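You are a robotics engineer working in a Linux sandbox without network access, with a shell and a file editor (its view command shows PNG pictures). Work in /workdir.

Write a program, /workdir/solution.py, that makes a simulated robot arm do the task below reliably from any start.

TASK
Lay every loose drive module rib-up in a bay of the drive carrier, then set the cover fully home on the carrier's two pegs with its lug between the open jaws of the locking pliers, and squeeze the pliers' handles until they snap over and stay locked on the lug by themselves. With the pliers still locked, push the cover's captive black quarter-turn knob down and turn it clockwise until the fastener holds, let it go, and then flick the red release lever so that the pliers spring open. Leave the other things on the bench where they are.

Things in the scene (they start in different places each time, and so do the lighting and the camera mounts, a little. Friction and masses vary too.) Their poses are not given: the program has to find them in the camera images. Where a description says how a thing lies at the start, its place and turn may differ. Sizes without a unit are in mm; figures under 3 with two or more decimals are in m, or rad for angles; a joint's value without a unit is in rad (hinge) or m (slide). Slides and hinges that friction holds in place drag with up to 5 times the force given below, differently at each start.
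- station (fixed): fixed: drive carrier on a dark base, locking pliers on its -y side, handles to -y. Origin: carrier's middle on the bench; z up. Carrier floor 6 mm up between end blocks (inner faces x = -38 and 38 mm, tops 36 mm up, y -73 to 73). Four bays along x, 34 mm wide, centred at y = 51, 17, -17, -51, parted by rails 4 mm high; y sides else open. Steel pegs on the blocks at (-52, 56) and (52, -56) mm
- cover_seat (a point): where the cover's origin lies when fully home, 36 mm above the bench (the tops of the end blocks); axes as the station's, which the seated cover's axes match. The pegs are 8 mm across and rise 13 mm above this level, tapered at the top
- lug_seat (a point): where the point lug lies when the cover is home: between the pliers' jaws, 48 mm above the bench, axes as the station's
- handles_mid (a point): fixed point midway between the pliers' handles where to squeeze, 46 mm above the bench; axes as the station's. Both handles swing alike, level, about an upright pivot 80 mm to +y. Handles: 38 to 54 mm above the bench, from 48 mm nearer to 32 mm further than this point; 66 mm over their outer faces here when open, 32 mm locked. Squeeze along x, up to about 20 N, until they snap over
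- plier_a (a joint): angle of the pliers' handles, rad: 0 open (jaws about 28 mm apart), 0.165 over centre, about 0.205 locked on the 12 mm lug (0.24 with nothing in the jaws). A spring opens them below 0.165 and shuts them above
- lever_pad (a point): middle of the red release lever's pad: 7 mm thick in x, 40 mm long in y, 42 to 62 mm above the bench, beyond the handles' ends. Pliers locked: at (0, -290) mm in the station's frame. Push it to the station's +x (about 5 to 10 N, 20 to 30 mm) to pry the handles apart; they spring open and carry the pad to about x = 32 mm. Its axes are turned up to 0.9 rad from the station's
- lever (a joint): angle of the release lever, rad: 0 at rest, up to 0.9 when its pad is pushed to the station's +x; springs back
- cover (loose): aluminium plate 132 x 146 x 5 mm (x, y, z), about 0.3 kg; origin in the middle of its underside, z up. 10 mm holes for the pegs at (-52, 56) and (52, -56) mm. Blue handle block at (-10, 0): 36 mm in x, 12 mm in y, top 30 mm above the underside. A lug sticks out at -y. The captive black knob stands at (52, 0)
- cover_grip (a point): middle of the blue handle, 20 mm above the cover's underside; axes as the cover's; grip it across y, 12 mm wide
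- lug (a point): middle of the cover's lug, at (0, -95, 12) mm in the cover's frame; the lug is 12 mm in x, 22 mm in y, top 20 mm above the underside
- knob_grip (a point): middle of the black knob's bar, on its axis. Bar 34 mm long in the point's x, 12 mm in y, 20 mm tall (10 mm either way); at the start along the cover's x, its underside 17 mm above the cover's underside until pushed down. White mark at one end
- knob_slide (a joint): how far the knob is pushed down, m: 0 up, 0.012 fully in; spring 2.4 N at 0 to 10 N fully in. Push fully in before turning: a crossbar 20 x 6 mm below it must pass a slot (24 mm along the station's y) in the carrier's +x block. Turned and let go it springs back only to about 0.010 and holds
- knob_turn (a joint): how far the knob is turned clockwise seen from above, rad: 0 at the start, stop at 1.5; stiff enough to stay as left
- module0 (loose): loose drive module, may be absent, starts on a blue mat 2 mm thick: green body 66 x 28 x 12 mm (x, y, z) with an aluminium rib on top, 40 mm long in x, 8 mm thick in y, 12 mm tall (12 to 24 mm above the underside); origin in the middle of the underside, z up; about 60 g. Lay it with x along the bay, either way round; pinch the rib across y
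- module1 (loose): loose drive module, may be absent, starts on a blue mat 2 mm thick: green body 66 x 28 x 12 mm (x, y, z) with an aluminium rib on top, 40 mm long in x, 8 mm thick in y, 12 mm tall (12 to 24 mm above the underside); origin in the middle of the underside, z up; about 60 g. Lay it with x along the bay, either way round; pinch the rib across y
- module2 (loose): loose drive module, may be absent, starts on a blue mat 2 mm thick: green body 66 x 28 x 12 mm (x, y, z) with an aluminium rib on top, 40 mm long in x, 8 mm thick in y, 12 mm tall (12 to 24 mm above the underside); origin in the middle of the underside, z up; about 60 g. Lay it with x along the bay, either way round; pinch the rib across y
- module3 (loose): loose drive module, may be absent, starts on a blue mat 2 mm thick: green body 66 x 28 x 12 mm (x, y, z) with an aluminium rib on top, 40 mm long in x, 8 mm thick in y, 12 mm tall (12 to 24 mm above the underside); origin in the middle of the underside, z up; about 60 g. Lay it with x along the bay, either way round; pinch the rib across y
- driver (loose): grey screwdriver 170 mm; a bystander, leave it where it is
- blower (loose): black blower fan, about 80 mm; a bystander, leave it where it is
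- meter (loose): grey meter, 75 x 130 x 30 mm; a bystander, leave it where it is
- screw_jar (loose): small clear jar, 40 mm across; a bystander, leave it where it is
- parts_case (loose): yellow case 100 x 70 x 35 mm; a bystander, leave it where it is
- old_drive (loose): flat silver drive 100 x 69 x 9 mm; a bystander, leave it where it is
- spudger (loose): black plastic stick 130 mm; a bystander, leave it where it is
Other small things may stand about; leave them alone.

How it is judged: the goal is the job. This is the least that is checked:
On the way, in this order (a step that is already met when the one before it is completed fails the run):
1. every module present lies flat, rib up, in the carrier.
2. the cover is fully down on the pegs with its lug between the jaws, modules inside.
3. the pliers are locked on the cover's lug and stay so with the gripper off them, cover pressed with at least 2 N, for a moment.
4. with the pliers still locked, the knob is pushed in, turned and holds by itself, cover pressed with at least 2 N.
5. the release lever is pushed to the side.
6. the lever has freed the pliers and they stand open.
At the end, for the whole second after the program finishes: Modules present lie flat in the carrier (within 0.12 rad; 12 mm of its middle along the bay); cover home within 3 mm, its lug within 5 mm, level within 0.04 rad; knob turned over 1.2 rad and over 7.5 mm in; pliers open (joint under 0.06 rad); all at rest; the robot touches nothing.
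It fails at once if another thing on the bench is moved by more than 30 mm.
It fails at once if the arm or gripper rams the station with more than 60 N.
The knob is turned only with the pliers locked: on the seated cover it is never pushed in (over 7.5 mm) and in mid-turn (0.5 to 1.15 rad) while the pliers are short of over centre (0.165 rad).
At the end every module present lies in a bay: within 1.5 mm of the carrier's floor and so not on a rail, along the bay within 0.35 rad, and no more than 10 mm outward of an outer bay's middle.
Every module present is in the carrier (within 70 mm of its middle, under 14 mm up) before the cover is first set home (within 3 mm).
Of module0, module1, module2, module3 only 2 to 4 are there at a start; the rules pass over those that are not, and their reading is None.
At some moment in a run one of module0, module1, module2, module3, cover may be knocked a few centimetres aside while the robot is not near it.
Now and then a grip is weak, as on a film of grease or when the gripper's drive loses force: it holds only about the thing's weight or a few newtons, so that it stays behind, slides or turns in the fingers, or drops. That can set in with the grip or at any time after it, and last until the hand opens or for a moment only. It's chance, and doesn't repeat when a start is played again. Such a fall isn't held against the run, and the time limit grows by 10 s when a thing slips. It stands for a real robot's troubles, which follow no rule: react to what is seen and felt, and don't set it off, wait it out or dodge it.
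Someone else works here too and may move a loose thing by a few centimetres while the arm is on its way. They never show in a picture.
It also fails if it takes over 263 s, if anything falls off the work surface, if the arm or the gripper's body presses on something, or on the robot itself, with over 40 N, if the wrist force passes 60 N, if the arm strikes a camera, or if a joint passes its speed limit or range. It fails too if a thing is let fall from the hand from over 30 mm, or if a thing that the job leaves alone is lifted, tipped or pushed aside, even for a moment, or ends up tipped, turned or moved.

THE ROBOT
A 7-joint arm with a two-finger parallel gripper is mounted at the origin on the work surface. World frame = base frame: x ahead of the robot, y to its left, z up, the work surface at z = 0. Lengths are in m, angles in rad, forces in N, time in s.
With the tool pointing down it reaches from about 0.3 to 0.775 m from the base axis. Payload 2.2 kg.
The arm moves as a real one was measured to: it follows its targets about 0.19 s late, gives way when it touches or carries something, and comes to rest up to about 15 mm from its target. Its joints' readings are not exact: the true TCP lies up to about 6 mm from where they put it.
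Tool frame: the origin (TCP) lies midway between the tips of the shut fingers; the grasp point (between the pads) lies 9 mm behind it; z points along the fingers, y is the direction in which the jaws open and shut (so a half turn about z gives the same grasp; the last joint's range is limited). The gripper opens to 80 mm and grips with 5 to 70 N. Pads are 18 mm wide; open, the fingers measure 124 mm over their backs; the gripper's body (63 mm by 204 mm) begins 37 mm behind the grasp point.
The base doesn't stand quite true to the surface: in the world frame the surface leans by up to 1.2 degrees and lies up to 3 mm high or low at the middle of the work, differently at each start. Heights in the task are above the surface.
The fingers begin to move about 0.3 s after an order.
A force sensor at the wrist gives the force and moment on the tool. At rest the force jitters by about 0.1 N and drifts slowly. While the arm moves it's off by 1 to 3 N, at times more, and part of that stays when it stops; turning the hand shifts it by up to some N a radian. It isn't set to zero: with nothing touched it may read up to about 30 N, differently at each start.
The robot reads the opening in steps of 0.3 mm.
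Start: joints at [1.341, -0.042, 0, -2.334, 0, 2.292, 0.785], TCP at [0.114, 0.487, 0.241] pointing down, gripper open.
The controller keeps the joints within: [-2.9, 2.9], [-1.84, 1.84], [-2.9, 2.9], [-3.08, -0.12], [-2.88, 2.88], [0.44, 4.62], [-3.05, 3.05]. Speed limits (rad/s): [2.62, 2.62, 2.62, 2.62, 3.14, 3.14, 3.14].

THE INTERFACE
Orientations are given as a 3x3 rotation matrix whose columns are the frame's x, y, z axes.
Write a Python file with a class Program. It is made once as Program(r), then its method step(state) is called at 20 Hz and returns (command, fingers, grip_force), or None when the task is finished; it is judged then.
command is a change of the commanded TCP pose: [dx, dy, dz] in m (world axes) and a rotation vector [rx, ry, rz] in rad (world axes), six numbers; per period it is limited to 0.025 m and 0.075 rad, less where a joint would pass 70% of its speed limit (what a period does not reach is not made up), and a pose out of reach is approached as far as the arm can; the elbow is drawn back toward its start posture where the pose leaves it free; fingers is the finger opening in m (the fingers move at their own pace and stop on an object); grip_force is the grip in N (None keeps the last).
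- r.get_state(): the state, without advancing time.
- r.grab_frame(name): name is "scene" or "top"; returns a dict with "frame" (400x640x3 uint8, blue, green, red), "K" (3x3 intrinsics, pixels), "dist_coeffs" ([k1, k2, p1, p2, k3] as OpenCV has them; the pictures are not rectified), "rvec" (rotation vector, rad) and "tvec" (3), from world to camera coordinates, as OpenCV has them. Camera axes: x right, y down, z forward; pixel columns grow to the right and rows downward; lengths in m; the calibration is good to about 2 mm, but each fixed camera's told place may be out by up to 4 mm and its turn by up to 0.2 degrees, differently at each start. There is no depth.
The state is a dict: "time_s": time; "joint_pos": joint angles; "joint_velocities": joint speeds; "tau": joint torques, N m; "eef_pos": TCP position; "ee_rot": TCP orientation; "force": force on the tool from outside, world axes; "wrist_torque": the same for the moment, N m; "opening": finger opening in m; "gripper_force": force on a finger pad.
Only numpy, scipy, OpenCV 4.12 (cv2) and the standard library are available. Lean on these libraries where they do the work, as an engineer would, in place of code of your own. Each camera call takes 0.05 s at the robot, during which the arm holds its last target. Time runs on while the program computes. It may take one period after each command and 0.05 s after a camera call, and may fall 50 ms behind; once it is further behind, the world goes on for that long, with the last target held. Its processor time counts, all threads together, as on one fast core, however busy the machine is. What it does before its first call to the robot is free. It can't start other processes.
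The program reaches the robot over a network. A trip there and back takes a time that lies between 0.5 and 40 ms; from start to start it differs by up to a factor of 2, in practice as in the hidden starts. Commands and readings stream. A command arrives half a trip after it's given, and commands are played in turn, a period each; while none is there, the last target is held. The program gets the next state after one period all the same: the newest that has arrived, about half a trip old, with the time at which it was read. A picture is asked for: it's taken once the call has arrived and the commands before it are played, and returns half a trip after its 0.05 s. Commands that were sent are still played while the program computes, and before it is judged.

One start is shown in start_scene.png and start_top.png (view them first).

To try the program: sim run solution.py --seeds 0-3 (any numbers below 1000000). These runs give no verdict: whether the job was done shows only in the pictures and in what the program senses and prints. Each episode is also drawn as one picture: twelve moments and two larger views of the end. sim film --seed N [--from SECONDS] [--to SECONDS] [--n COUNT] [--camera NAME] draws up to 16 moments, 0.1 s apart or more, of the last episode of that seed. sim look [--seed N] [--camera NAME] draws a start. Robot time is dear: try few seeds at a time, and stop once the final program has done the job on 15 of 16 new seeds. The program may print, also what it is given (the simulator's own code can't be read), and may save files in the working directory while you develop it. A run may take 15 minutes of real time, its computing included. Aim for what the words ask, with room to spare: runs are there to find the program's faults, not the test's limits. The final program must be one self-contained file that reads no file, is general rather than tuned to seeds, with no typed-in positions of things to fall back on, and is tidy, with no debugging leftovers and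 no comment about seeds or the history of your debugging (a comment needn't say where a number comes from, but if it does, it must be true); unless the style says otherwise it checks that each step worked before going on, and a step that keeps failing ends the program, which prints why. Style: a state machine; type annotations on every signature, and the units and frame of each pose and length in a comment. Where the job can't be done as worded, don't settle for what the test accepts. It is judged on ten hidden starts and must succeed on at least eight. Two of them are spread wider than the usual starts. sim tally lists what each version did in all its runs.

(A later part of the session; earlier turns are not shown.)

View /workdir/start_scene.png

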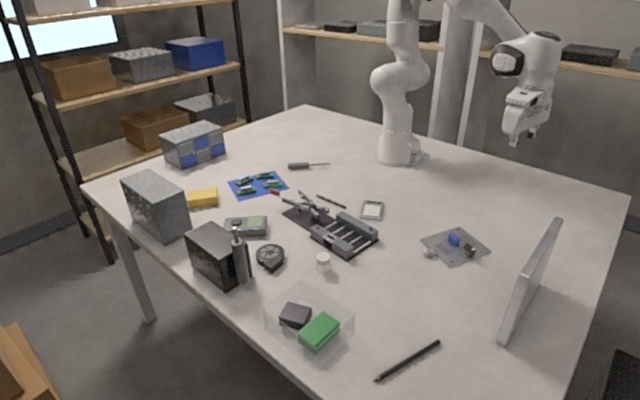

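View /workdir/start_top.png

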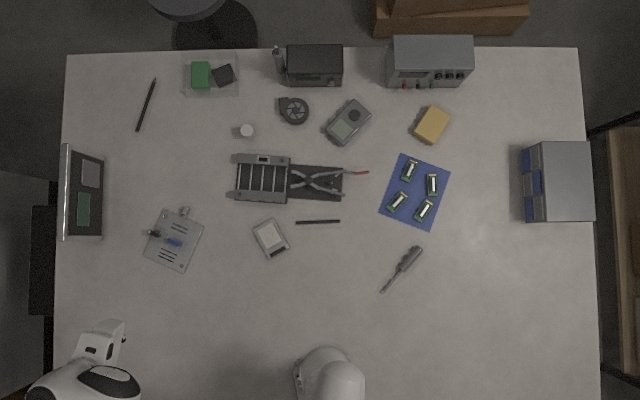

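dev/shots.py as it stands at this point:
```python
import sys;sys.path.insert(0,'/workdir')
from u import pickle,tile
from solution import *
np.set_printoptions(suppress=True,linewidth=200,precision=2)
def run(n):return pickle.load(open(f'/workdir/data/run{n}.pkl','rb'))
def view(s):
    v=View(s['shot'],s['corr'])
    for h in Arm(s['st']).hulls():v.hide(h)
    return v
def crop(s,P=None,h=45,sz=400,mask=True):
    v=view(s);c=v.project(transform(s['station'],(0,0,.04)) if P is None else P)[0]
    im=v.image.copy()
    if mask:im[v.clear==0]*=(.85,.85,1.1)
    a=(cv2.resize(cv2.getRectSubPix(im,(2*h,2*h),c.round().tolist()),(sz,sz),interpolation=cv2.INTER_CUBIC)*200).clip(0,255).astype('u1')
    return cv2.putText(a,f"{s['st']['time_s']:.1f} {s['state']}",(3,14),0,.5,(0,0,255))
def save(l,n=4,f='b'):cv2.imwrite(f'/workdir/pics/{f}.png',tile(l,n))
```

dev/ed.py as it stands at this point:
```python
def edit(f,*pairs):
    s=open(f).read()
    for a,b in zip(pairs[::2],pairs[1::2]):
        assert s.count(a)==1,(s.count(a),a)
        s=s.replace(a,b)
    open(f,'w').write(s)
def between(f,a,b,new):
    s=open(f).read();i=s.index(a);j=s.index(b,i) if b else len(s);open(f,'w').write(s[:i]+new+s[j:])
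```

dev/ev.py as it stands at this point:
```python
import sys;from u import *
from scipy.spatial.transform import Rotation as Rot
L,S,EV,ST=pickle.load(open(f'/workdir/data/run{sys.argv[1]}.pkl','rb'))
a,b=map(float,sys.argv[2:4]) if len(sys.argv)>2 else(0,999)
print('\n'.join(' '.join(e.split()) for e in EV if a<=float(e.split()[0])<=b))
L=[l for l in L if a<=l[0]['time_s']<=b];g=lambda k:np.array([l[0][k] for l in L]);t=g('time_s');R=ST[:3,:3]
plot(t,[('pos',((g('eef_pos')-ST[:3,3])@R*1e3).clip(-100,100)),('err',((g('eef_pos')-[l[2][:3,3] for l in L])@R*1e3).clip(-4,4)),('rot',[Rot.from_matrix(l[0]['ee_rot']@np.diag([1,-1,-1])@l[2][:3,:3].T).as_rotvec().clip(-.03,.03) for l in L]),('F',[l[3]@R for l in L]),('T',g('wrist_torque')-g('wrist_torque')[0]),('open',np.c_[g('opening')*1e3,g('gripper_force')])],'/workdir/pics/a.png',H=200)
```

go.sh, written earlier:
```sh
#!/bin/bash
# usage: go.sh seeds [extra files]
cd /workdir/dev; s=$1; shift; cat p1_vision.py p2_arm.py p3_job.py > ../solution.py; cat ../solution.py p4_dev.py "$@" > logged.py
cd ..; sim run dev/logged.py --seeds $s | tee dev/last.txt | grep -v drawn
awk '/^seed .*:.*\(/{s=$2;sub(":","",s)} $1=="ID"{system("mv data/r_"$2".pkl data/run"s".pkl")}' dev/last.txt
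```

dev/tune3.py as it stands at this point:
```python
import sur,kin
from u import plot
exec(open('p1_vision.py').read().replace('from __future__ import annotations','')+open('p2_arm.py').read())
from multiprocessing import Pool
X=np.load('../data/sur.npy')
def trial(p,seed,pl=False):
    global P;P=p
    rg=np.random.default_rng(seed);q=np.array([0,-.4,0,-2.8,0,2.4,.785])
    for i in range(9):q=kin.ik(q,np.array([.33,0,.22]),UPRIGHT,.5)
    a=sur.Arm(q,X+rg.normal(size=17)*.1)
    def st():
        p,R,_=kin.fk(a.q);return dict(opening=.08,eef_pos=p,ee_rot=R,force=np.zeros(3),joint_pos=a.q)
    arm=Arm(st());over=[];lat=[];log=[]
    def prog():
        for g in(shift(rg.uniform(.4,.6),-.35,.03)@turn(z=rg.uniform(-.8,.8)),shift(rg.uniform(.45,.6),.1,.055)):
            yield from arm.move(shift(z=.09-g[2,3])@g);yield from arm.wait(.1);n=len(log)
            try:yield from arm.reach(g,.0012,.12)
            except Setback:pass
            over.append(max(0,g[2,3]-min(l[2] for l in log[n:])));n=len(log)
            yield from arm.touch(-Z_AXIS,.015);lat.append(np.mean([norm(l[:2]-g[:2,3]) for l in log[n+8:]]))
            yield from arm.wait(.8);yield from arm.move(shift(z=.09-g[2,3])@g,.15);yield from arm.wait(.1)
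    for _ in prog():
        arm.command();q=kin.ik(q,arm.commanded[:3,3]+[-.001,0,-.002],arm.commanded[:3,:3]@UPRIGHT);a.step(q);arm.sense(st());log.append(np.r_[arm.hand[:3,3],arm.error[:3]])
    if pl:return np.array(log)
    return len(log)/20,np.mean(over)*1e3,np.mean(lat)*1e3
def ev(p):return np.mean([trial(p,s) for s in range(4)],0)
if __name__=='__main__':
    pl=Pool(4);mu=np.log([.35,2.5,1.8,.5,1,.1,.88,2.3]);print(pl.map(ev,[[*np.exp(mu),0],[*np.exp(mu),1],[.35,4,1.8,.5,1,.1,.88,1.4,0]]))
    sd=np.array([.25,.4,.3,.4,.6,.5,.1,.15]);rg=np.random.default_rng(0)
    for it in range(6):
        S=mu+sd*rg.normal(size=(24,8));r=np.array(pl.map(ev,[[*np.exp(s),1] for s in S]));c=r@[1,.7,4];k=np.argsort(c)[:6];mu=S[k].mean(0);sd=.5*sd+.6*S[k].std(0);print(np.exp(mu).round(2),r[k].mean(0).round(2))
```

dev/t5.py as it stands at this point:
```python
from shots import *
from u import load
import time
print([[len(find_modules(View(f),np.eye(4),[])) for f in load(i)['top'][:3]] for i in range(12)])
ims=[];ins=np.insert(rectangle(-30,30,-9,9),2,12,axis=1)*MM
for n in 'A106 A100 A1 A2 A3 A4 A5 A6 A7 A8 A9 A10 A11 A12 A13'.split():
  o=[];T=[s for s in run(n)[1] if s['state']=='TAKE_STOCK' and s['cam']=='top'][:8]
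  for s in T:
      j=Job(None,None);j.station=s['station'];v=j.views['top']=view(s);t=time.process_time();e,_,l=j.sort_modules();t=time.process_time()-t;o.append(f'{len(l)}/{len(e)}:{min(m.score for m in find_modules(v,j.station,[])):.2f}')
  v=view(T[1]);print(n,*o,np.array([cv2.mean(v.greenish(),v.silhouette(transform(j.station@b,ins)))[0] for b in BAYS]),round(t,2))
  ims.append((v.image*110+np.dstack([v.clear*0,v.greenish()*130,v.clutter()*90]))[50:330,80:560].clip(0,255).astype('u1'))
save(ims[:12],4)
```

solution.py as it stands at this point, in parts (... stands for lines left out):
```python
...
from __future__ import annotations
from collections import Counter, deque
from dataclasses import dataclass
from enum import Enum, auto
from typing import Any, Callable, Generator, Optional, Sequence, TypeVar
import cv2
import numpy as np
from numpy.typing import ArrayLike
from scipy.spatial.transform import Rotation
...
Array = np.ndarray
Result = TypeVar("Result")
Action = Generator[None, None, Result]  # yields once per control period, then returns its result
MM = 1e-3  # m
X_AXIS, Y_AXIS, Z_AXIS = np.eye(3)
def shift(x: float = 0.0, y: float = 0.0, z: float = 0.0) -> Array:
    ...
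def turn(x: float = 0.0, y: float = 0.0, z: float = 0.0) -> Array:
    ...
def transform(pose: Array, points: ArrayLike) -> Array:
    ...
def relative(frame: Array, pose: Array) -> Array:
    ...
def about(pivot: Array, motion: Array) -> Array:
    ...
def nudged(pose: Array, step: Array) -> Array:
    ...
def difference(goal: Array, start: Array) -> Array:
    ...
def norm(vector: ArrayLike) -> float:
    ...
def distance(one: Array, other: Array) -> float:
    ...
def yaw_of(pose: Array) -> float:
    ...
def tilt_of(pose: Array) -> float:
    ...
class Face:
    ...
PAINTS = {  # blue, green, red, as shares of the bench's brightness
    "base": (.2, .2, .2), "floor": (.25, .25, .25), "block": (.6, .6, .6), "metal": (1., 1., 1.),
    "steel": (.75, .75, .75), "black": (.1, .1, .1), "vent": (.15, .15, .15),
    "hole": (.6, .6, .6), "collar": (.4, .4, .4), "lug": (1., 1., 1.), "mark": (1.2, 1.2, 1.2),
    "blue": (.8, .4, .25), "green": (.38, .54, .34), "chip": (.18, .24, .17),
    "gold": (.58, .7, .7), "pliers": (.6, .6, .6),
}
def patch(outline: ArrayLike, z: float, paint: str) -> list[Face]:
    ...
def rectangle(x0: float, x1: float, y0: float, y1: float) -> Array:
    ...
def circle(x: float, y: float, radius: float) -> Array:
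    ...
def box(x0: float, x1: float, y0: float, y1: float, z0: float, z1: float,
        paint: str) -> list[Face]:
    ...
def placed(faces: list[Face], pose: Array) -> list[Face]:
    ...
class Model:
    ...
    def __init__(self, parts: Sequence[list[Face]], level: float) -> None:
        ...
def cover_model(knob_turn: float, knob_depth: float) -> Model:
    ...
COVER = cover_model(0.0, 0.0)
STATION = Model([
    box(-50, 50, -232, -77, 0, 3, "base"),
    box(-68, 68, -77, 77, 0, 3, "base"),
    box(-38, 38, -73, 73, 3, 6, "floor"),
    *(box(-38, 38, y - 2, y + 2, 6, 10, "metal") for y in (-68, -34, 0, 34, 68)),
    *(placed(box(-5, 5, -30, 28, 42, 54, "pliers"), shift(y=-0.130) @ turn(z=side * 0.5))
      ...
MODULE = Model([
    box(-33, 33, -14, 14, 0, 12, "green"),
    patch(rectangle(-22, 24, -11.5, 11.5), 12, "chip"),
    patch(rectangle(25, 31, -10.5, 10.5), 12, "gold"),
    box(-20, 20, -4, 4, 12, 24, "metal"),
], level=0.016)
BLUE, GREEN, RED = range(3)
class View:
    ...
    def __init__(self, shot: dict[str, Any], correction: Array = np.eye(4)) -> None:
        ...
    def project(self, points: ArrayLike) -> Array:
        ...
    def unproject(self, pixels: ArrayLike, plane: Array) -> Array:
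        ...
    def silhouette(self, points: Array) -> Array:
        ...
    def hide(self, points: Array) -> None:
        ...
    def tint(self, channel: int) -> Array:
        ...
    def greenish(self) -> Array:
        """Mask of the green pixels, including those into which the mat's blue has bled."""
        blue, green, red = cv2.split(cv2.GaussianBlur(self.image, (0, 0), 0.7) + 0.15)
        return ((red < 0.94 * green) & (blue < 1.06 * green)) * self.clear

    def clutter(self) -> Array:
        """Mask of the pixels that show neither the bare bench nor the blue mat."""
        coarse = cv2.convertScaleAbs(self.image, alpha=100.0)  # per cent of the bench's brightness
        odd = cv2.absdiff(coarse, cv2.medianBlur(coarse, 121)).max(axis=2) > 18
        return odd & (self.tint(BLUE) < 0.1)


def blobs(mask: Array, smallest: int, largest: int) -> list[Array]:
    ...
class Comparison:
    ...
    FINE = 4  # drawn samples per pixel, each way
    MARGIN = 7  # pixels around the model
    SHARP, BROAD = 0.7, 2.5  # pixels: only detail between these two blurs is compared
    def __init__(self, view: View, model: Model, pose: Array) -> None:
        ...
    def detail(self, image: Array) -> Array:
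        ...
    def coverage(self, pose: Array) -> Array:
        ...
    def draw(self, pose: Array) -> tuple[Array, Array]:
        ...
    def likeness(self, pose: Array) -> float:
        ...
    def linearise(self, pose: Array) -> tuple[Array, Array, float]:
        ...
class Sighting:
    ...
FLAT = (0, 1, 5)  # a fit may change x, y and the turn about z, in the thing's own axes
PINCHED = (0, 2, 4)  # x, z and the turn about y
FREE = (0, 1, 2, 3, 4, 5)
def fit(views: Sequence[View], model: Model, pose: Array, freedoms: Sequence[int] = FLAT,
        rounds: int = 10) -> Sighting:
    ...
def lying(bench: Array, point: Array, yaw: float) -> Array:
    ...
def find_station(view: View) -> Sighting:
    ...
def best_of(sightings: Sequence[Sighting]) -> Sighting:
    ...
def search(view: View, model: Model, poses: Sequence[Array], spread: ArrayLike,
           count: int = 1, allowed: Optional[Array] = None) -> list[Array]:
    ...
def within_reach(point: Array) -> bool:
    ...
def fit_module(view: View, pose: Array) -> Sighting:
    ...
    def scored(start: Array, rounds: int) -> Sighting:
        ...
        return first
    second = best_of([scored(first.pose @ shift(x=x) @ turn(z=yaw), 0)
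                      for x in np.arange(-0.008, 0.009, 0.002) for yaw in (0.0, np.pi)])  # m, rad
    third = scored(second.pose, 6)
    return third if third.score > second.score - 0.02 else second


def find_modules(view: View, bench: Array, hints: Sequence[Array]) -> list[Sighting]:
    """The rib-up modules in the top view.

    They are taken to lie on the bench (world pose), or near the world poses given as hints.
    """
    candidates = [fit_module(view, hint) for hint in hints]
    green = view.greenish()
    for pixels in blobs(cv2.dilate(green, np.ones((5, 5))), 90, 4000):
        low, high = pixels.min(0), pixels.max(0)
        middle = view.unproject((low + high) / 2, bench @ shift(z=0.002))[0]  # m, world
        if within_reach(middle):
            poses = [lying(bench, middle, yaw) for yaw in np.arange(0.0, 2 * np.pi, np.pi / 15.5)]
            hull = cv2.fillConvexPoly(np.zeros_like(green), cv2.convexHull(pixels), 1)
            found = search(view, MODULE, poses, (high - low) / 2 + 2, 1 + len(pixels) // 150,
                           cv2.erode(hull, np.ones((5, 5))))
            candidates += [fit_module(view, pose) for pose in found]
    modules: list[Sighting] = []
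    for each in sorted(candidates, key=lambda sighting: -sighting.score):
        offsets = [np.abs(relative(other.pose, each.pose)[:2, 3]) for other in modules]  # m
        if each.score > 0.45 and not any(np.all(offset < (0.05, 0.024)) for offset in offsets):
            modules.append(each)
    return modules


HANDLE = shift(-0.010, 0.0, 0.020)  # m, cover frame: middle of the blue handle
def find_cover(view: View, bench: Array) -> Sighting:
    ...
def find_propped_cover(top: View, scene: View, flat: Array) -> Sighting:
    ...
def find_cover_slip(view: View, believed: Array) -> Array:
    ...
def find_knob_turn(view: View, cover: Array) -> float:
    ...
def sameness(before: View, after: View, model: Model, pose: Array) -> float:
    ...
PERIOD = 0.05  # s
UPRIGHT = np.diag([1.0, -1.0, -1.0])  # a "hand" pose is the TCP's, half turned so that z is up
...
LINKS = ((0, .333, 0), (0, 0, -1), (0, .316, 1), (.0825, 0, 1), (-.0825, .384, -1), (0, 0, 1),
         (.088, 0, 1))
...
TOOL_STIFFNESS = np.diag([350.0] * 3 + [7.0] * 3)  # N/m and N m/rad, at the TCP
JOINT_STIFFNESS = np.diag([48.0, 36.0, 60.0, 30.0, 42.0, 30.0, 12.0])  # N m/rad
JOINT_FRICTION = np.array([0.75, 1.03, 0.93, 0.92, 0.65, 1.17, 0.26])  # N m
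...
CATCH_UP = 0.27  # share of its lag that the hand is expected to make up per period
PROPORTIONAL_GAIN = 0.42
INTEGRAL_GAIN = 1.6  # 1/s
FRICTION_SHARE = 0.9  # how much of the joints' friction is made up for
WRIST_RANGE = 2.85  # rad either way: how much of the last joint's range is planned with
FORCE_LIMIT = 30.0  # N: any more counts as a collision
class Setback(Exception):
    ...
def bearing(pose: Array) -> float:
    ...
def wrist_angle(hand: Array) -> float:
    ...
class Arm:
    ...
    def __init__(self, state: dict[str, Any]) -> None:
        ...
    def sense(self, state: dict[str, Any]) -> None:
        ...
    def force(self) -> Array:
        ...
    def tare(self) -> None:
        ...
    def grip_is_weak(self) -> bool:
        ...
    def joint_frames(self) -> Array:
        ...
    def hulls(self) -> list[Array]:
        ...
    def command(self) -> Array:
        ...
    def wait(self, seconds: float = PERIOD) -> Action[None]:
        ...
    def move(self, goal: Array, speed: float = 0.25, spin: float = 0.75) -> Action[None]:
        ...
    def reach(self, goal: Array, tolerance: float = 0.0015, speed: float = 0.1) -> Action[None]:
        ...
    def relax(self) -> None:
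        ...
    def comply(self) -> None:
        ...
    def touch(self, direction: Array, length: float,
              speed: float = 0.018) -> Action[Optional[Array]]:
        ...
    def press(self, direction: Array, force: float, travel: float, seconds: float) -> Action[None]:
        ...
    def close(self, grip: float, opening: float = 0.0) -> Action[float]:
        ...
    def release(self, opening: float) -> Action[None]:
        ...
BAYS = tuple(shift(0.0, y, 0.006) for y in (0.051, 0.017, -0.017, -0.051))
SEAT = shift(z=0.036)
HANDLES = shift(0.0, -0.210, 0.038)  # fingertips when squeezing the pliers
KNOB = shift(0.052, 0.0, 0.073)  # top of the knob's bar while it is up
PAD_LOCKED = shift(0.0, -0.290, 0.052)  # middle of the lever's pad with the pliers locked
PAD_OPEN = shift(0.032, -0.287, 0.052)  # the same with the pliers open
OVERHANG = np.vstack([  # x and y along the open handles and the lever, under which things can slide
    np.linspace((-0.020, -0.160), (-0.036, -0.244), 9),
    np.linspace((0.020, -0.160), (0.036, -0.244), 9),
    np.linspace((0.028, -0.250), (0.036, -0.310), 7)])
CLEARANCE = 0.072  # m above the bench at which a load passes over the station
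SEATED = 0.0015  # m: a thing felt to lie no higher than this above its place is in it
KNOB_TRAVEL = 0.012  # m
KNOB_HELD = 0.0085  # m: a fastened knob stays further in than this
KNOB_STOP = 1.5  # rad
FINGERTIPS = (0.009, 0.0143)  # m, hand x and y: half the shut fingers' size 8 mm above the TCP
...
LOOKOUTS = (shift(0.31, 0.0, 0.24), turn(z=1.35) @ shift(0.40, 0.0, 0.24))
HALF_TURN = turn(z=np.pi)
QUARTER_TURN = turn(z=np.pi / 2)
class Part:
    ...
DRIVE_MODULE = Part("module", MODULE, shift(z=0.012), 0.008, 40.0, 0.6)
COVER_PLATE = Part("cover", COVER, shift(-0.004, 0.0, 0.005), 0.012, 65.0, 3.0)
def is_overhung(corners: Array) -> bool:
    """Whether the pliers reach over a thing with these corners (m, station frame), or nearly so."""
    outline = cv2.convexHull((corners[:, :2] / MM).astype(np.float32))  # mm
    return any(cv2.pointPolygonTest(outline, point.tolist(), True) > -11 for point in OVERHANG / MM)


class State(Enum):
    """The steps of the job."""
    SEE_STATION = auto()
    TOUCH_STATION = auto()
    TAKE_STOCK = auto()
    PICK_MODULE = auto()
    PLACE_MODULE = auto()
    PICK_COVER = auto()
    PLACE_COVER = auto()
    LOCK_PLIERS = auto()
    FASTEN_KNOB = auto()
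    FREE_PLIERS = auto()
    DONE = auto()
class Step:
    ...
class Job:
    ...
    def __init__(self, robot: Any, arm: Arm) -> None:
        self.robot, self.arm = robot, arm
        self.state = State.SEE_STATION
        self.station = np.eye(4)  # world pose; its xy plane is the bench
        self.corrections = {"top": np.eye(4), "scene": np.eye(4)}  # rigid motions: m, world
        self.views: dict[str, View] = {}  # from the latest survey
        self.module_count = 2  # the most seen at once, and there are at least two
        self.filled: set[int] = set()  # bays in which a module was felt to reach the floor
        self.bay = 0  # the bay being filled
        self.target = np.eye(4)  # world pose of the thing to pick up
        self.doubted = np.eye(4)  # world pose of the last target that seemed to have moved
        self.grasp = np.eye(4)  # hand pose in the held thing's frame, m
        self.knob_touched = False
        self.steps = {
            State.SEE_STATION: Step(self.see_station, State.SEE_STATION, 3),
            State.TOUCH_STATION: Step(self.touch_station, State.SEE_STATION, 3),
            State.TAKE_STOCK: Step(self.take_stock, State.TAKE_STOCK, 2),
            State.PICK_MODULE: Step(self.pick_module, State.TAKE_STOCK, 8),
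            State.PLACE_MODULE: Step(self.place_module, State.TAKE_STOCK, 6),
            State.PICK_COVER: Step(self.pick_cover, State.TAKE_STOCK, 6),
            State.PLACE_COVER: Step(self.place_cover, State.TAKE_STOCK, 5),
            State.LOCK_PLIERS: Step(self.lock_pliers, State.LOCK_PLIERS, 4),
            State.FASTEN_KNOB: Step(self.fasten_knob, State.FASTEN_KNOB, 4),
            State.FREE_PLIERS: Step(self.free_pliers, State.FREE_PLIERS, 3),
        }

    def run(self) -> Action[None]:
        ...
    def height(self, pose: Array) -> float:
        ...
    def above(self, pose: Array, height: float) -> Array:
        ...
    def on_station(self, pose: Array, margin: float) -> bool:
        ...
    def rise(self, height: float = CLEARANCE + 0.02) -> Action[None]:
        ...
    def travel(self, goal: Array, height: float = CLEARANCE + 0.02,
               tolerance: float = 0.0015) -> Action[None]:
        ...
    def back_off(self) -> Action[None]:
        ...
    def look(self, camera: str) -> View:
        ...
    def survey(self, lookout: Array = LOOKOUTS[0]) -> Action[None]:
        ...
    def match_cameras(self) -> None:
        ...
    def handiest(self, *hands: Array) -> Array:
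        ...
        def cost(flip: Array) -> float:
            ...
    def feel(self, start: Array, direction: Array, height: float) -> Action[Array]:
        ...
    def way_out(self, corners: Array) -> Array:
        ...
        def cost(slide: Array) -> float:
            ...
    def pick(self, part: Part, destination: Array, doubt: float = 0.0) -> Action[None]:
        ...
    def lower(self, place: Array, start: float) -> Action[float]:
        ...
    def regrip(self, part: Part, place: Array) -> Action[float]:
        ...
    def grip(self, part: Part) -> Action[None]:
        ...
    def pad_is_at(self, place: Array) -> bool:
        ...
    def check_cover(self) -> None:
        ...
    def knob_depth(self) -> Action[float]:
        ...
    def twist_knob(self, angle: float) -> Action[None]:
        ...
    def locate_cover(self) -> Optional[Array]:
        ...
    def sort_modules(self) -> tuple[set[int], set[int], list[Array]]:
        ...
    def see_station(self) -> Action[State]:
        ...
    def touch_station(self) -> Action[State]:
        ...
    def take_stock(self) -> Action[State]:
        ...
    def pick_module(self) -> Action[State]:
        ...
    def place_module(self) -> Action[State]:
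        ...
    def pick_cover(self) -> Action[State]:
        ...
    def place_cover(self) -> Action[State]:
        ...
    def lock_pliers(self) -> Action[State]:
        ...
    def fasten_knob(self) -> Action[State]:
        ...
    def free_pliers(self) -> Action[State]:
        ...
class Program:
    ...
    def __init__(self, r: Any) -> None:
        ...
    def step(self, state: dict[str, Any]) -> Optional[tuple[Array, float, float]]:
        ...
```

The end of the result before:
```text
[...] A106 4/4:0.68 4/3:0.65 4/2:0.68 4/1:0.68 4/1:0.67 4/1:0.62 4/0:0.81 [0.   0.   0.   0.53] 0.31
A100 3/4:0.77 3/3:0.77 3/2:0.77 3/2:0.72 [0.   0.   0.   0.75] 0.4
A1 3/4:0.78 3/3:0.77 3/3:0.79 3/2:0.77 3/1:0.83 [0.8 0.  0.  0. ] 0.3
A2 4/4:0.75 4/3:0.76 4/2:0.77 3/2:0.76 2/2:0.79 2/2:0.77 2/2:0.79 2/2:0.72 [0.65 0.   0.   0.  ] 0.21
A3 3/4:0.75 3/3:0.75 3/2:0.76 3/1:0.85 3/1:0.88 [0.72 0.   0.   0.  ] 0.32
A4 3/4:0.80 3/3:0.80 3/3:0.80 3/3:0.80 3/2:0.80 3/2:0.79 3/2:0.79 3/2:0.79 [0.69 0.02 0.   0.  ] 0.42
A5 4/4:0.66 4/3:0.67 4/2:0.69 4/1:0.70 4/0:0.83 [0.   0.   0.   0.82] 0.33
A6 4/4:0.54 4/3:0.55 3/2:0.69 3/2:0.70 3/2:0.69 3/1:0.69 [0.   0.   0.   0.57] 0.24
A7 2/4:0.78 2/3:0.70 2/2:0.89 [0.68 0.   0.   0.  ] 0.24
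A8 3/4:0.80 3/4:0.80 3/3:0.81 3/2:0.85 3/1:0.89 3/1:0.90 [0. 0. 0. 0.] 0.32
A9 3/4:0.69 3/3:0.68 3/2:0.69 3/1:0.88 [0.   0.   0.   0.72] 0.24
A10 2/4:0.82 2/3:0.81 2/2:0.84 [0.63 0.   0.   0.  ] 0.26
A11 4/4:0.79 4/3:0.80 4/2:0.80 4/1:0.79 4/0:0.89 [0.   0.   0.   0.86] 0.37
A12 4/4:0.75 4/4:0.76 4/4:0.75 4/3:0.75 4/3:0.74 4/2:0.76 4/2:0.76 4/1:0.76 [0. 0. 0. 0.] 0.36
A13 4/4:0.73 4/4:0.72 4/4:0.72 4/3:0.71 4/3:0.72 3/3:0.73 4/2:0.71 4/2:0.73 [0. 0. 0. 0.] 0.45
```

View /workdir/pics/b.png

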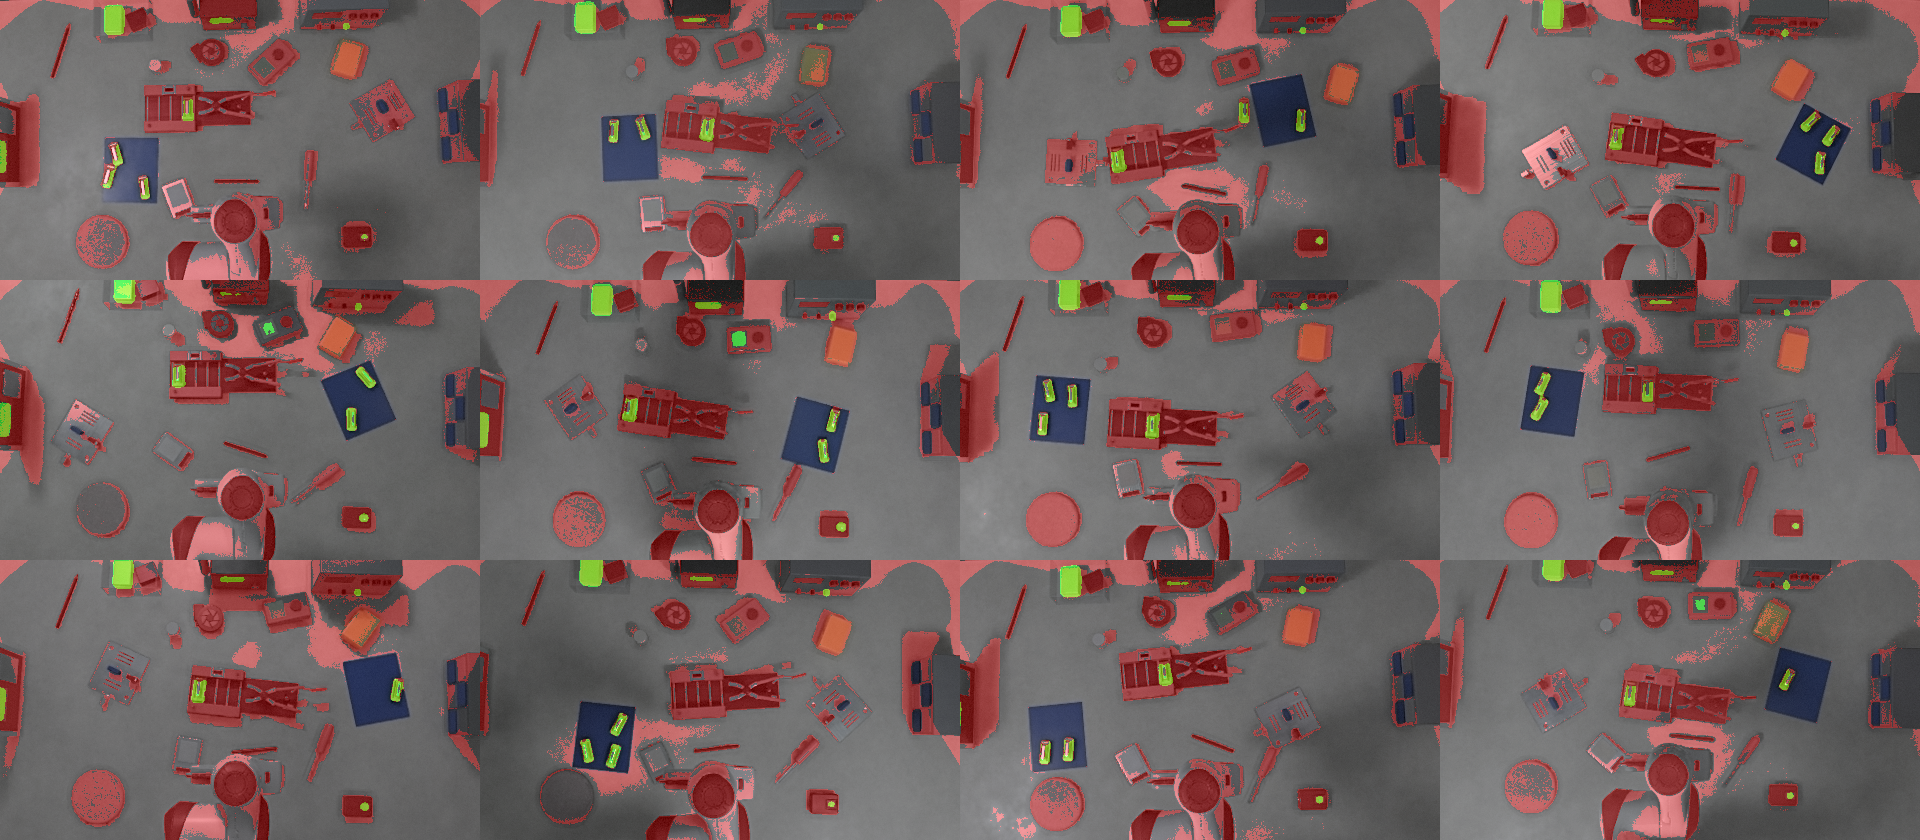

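```bash
cd /workdir/dev; python3 -c "
from shots import *
for s in [s for s in run('A6')[1] if s['state']=='TAKE_STOCK' and s['cam']=='top'][:2]:print([((m.pose[:2,3]*1e3).round(),round(yaw_of(m.pose),2),round(m.score,2)) for m in find_modules(view(s),s['station'],[])])"
python3 - <<'E'
from ed import *
f='p1_vision.py'
between(f,'        """Mask of the pixels that show neither','\n\ndef blobs','''        """Mask of the pixels that show edges of things rather than bare bench."""
        smooth = cv2.GaussianBlur(self.image, (0, 0), 1.0)
        return cv2.morphologyEx(smooth, cv2.MORPH_GRADIENT, np.ones((3, 3))).max(axis=2) > 0.1
''')
between(f,'        offsets = [np.abs(relative(other','            modules.append','''        if each.score > 0.45 and sum(overlap(each.pose, other.pose) for other in modules) < 0.25:
''')
edit(f,'def find_modules','''def overlap(one: Array, other: Array) -> float:
    """The share of their footprints that modules at two world poses have in common."""
    size = (66.0, 28.0)  # mm
    outlines = [cv2.boxPoints(((pose[:2, 3] / MM).tolist(), size, np.degrees(yaw_of(pose))))
                for pose in (one, other)]
    return cv2.intersectConvexConvex(*outlines)[0] / (size[0] * size[1])


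def find_modules''','(blue < 1.06 * green))','(0.7 * green < blue) & (blue < 1.06 * green))')
E
cat p1_vision.py p2_arm.py p3_job.py > ../solution.py; awk 'length>100{print FILENAME": "FNR}' ../solution.py; OMP_NUM_THREADS=1 python3 t5.py; python3 -c "
from shots import *
rg=np.random.default_rng(0);m=[]
for i in range(30000):
    p=shift(*rg.uniform(-.6,.6,2))@turn(z=rg.uniform(-3,3));e=10**rg.uniform(-9,-3)
    m.append(overlap(p,p@shift(*rg.normal(size=2)*e*[1,i%3>0])@turn(z=rg.normal()*e*10*(i%5>0)+np.pi*(i%2))))
print(np.sort(m)[:5],(np.array(m)<.5).sum())"
```

```text
[(array([595., 300.]), 0.07, 0.8), (array([613., 378.]), -0.43, 0.79), (array([539., 386.]), -0.49, 0.78), (array([557., 406.]), 2.68, 0.54)]
[(array([613., 378.]), -0.43, 0.78), (array([538., 385.]), -0.48, 0.78), (array([593.,  72.]), -0.03, 0.69), (array([562., 400.]), 2.59, 0.55)]
[[4, 4, 4], [3, 3, 3], [4, 4, 4], [3, 3, 3], [3, 3, 3], [4, 4, 4], [3, 3, 3], [2, 2, 2], [3, 3, 3], [3, 3, 3], [2, 2, 2], [4, 4, 4]]
A106 4/4:0.68 4/3:0.65 4/2:0.68 4/1:0.68 4/1:0.67 4/1:0.62 4/0:0.81 [0.   0.   0.   0.53] 0.3
A100 3/4:0.77 3/3:0.77 3/2:0.77 3/2:0.72 [0.   0.   0.   0.75] 0.38
A1 3/4:0.78 3/3:0.77 3/3:0.79 3/2:0.77 3/1:0.83 [0.8 0.  0.  0. ] 0.27
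A2 4/4:0.75 4/3:0.76 4/2:0.77 3/2:0.76 2/2:0.79 2/2:0.53 2/2:0.79 2/2:0.72 [0.65 0.   0.   0.  ] 0.18
A3 3/4:0.75 3/3:0.75 3/2:0.76 3/1:0.85 3/1:0.88 [0.72 0.   0.   0.  ] 0.33
A4 3/4:0.80 3/3:0.80 3/3:0.80 3/3:0.80 3/2:0.80 3/2:0.79 3/2:0.79 3/2:0.79 [0.69 0.02 0.   0.  ] 0.42
A5 4/4:0.66 4/3:0.67 4/2:0.69 4/1:0.70 4/0:0.83 [0.   0.   0.   0.82] 0.34
A6 4/4:0.54 4/3:0.55 3/2:0.69 3/2:0.70 3/2:0.69 3/1:0.69 [0.   0.   0.   0.57] 0.24
A7 2/4:0.78 2/3:0.70 2/2:0.89 [0.68 0.   0.   0.  ] 0.25
A8 3/4:0.80 3/4:0.80 3/3:0.81 3/2:0.85 3/1:0.89 3/1:0.90 [0. 0. 0. 0.] 0.31
A9 3/4:0.69 3/3:0.68 3/2:0.69 3/1:0.88 [0.   0.   0.   0.72] 0.26
A10 2/4:0.82 2/3:0.81 2/2:0.84 [0.63 0.   0.   0.  ] 0.28
A11 4/4:0.79 4/3:0.80 4/2:0.80 4/1:0.79 4/0:0.89 [0.   0.   0.   0.86] 0.39
A12 4/4:0.75 4/4:0.76 4/4:0.75 4/3:0.75 4/3:0.74 4/2:0.52 4/2:0.51 4/1:0.53 [0. 0. 0. 0.] 0.38
A13 4/4:0.73 4/4:0.72 4/4:0.72 4/3:0.71 4/3:0.72 3/3:0.73 4/2:0.71 4/2:0.73 [0. 0. 0. 0.] 0.49
[0. 0. 0. 0. 0.] 15
```

```bash
cd /workdir/dev; python3 - <<'E'
from ed import *
f='p1_vision.py'
between(f,'    size = (66.0','\n\ndef find_modules','''    half = np.array([0.033, 0.014, 1.0])  # m, module frame; height is of no account
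    samples = np.mgrid[-0.9:0.9:10j, -0.9:0.9:10j, 0:0:1j].reshape(3, -1).T * half
    return float(np.all(np.abs(transform(relative(other, one), samples)) < half, axis=1).mean())
''')
edit(f,'''        if each.score > 0.45 and sum(overlap(each.pose, other.pose) for other in modules) < 0.25:
''','''        outline = view.silhouette(transform(each.pose, MODULE.corners))
        if (each.score > 0.5 and cv2.mean(green, outline)[0] > 0.28
                and sum(overlap(each.pose, other.pose) for other in modules) < 0.25):
''')
E
cat p1_vision.py p2_arm.py p3_job.py > ../solution.py; sed -i 's/:{min(m.score for m in find_modules(v,j.station,\[\])):.2f}/:{np.min([(m.score,cv2.mean(v.greenish(),v.silhouette(transform(m.pose,MODULE.corners)))[0]) for m in find_modules(v,j.station,[])],0)}/' t5.py; OMP_NUM_THREADS=1 python3 t5.py; python3 -c "
from shots import *
s=[s for s in run('A6')[1] if s['state']=='TAKE_STOCK' and s['cam']=='top'][0];v=view(s);print(cv2.mean(v.greenish(),v.silhouette(transform(shift(.557,.406,.005)@turn(z=2.68),MODULE.corners))))"
./go.sh 100 x_s2.py; python3 ev.py 100 | tail -14
```

```text
[[4, 4, 4], [3, 3, 3], [4, 4, 4], [3, 3, 3], [3, 3, 3], [4, 4, 4], [3, 3, 3], [2, 2, 2], [3, 3, 3], [3, 3, 3], [2, 2, 2], [4, 4, 4]]
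A106 4/4:[0.68 0.33] 4/3:[0.65 0.32] 4/2:[0.68 0.36] 4/1:[0.68 0.34] 4/1:[0.67 0.34] 4/1:[0.62 0.37] 4/0:[0.81 0.63] [0.   0.   0.   0.53] 0.35
A100 3/4:[0.77 0.41] 3/3:[0.77 0.44] 3/2:[0.77 0.43] 3/2:[0.72 0.46] [0.   0.   0.   0.75] 0.41
A1 3/4:[0.78 0.51] 3/3:[0.77 0.53] 3/3:[0.79 0.52] 3/2:[0.77 0.5 ] 3/1:[0.83 0.83] [0.8 0.  0.  0. ] 0.32
A2 4/4:[0.75 0.5 ] 4/3:[0.76 0.53] 4/2:[0.77 0.54] 3/2:[0.76 0.59] 2/2:[0.79 0.62] 2/2:[0.53 0.57] 2/2:[0.79 0.62] 2/2:[0.72 0.67] [0.65 0.   0.   0.  ] 0.22
A3 3/4:[0.75 0.71] 3/3:[0.75 0.72] 3/2:[0.76 0.72] 3/1:[0.85 0.73] 3/1:[0.88 0.77] [0.72 0.   0.   0.  ] 0.36
A4 3/4:[0.8  0.53] 3/3:[0.8  0.56] 3/3:[0.8  0.55] 3/3:[0.8  0.55] 3/2:[0.8  0.52] 3/2:[0.79 0.55] 3/2:[0.79 0.54] 3/2:[0.79 0.55] [0.69 0.02 0.   0.  ] 0.44
A5 4/4:[0.66 0.46] 4/3:[0.67 0.49] 4/2:[0.69 0.48] 4/1:[0.7  0.47] 4/0:[0.83 0.82] [0.   0.   0.   0.82] 0.33
A6 3/4:[0.78 0.56] 3/3:[0.69 0.59] 3/2:[0.69 0.59] 3/2:[0.7  0.57] 3/2:[0.69 0.57] 3/1:[0.69 0.62] [0.   0.   0.   0.57] 0.27
A7 2/4:[0.78 0.54] 2/3:[0.7  0.63] 2/2:[0.89 0.74] [0.68 0.   0.   0.  ] 0.25
A8 3/4:[0.8  0.67] 3/4:[0.8 0.6] 3/3:[0.81 0.67] 3/2:[0.85 0.7 ] 3/1:[0.89 0.82] 3/1:[0.9  0.87] [0. 0. 0. 0.] 0.33
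A9 3/4:[0.69 0.48] 3/3:[0.68 0.46] 3/2:[0.69 0.48] 3/1:[0.88 0.82] [0.   0.   0.   0.72] 0.28
A10 2/4:[0.82 0.49] 2/3:[0.81 0.45] 2/2:[0.84 0.61] [0.63 0.   0.   0.  ] 0.29
A11 4/4:[0.79 0.52] 4/3:[0.8  0.52] 4/2:[0.8  0.52] 4/1:[0.79 0.51] 4/0:[0.89 0.83] [0.   0.   0.   0.86] 0.4
A12 4/4:[0.75 0.38] 4/4:[0.76 0.41] 4/4:[0.75 0.39] 4/3:[0.75 0.41] 4/3:[0.74 0.38] 4/2:[0.76 0.43] 4/2:[0.76 0.4 ] 4/1:[0.76 0.41] [0. 0. 0. 0.] 0.39
A13 4/4:[0.73 0.53] 4/4:[0.72 0.53] 4/4:[0.72 0.49] 4/3:[0.71 0.33] 4/3:[0.72 0.33] 3/3:[0.73 0.49] 4/2:[0.71 0.38] 4/2:[0.73 0.37] [0. 0. 0. 0.] 0.45
(0.1875, 0.0, 0.0, 0.0)
seed 100: ran (103.05 s, 1.31 s of it while the program computed)
  peaks (forces smoothed over 0.04 s; joint_speed as a share of its limit): {'wrist_N': 12.79, 'joint_speed': 0.54}; upsets: ['cover knocked at 7.6 s']
  printed:
    ID 48949 corr [ 4.2  2.5  0.6 -8.3] [ 4.4 -2.8 -0.8 -8.3] lean [   4.2    1.7 1000. ]
1 run
66.1 == PLACE_MODULE
71.1 touch [ 0.5 17.4 22.1 0.3 3.2] F[-0.9 0.1 3.9]
72.4 touch [-0.2 16.9 17.9 0.6 1.1] F[-1.2 0. 3.7]
72.9 == TAKE_STOCK
75.7 find_cover [ 43.9 -352.2 0. 2241.9 0. ] 0.80
75.7 find_modules [ 1.2 -18.1 4.2] [ 0.2 -51.4 11.9] [ 1.8 17.7 15.4]
75.7 == PICK_COVER
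82.4 touch [ 46.2 -355.4 5.5 -900.4 0.3] F[-2.1 1.7 6.7]
83.2 close 11.7 65N F[-0.2 0.5 0.8]
85.8 == PLACE_COVER
91.6 find_cover_slip [-1.8 0. -0.3]
94.7 touch [ -2.3 0. 41.1 3139. 4. ] F[-2.3 -0.2 7.5]
95.6 press [ -2.1 0.1 40.9 3139.6 3.3] F[-2.7 0.1 15.8]
101.4 == LOCK_PLIERS
```

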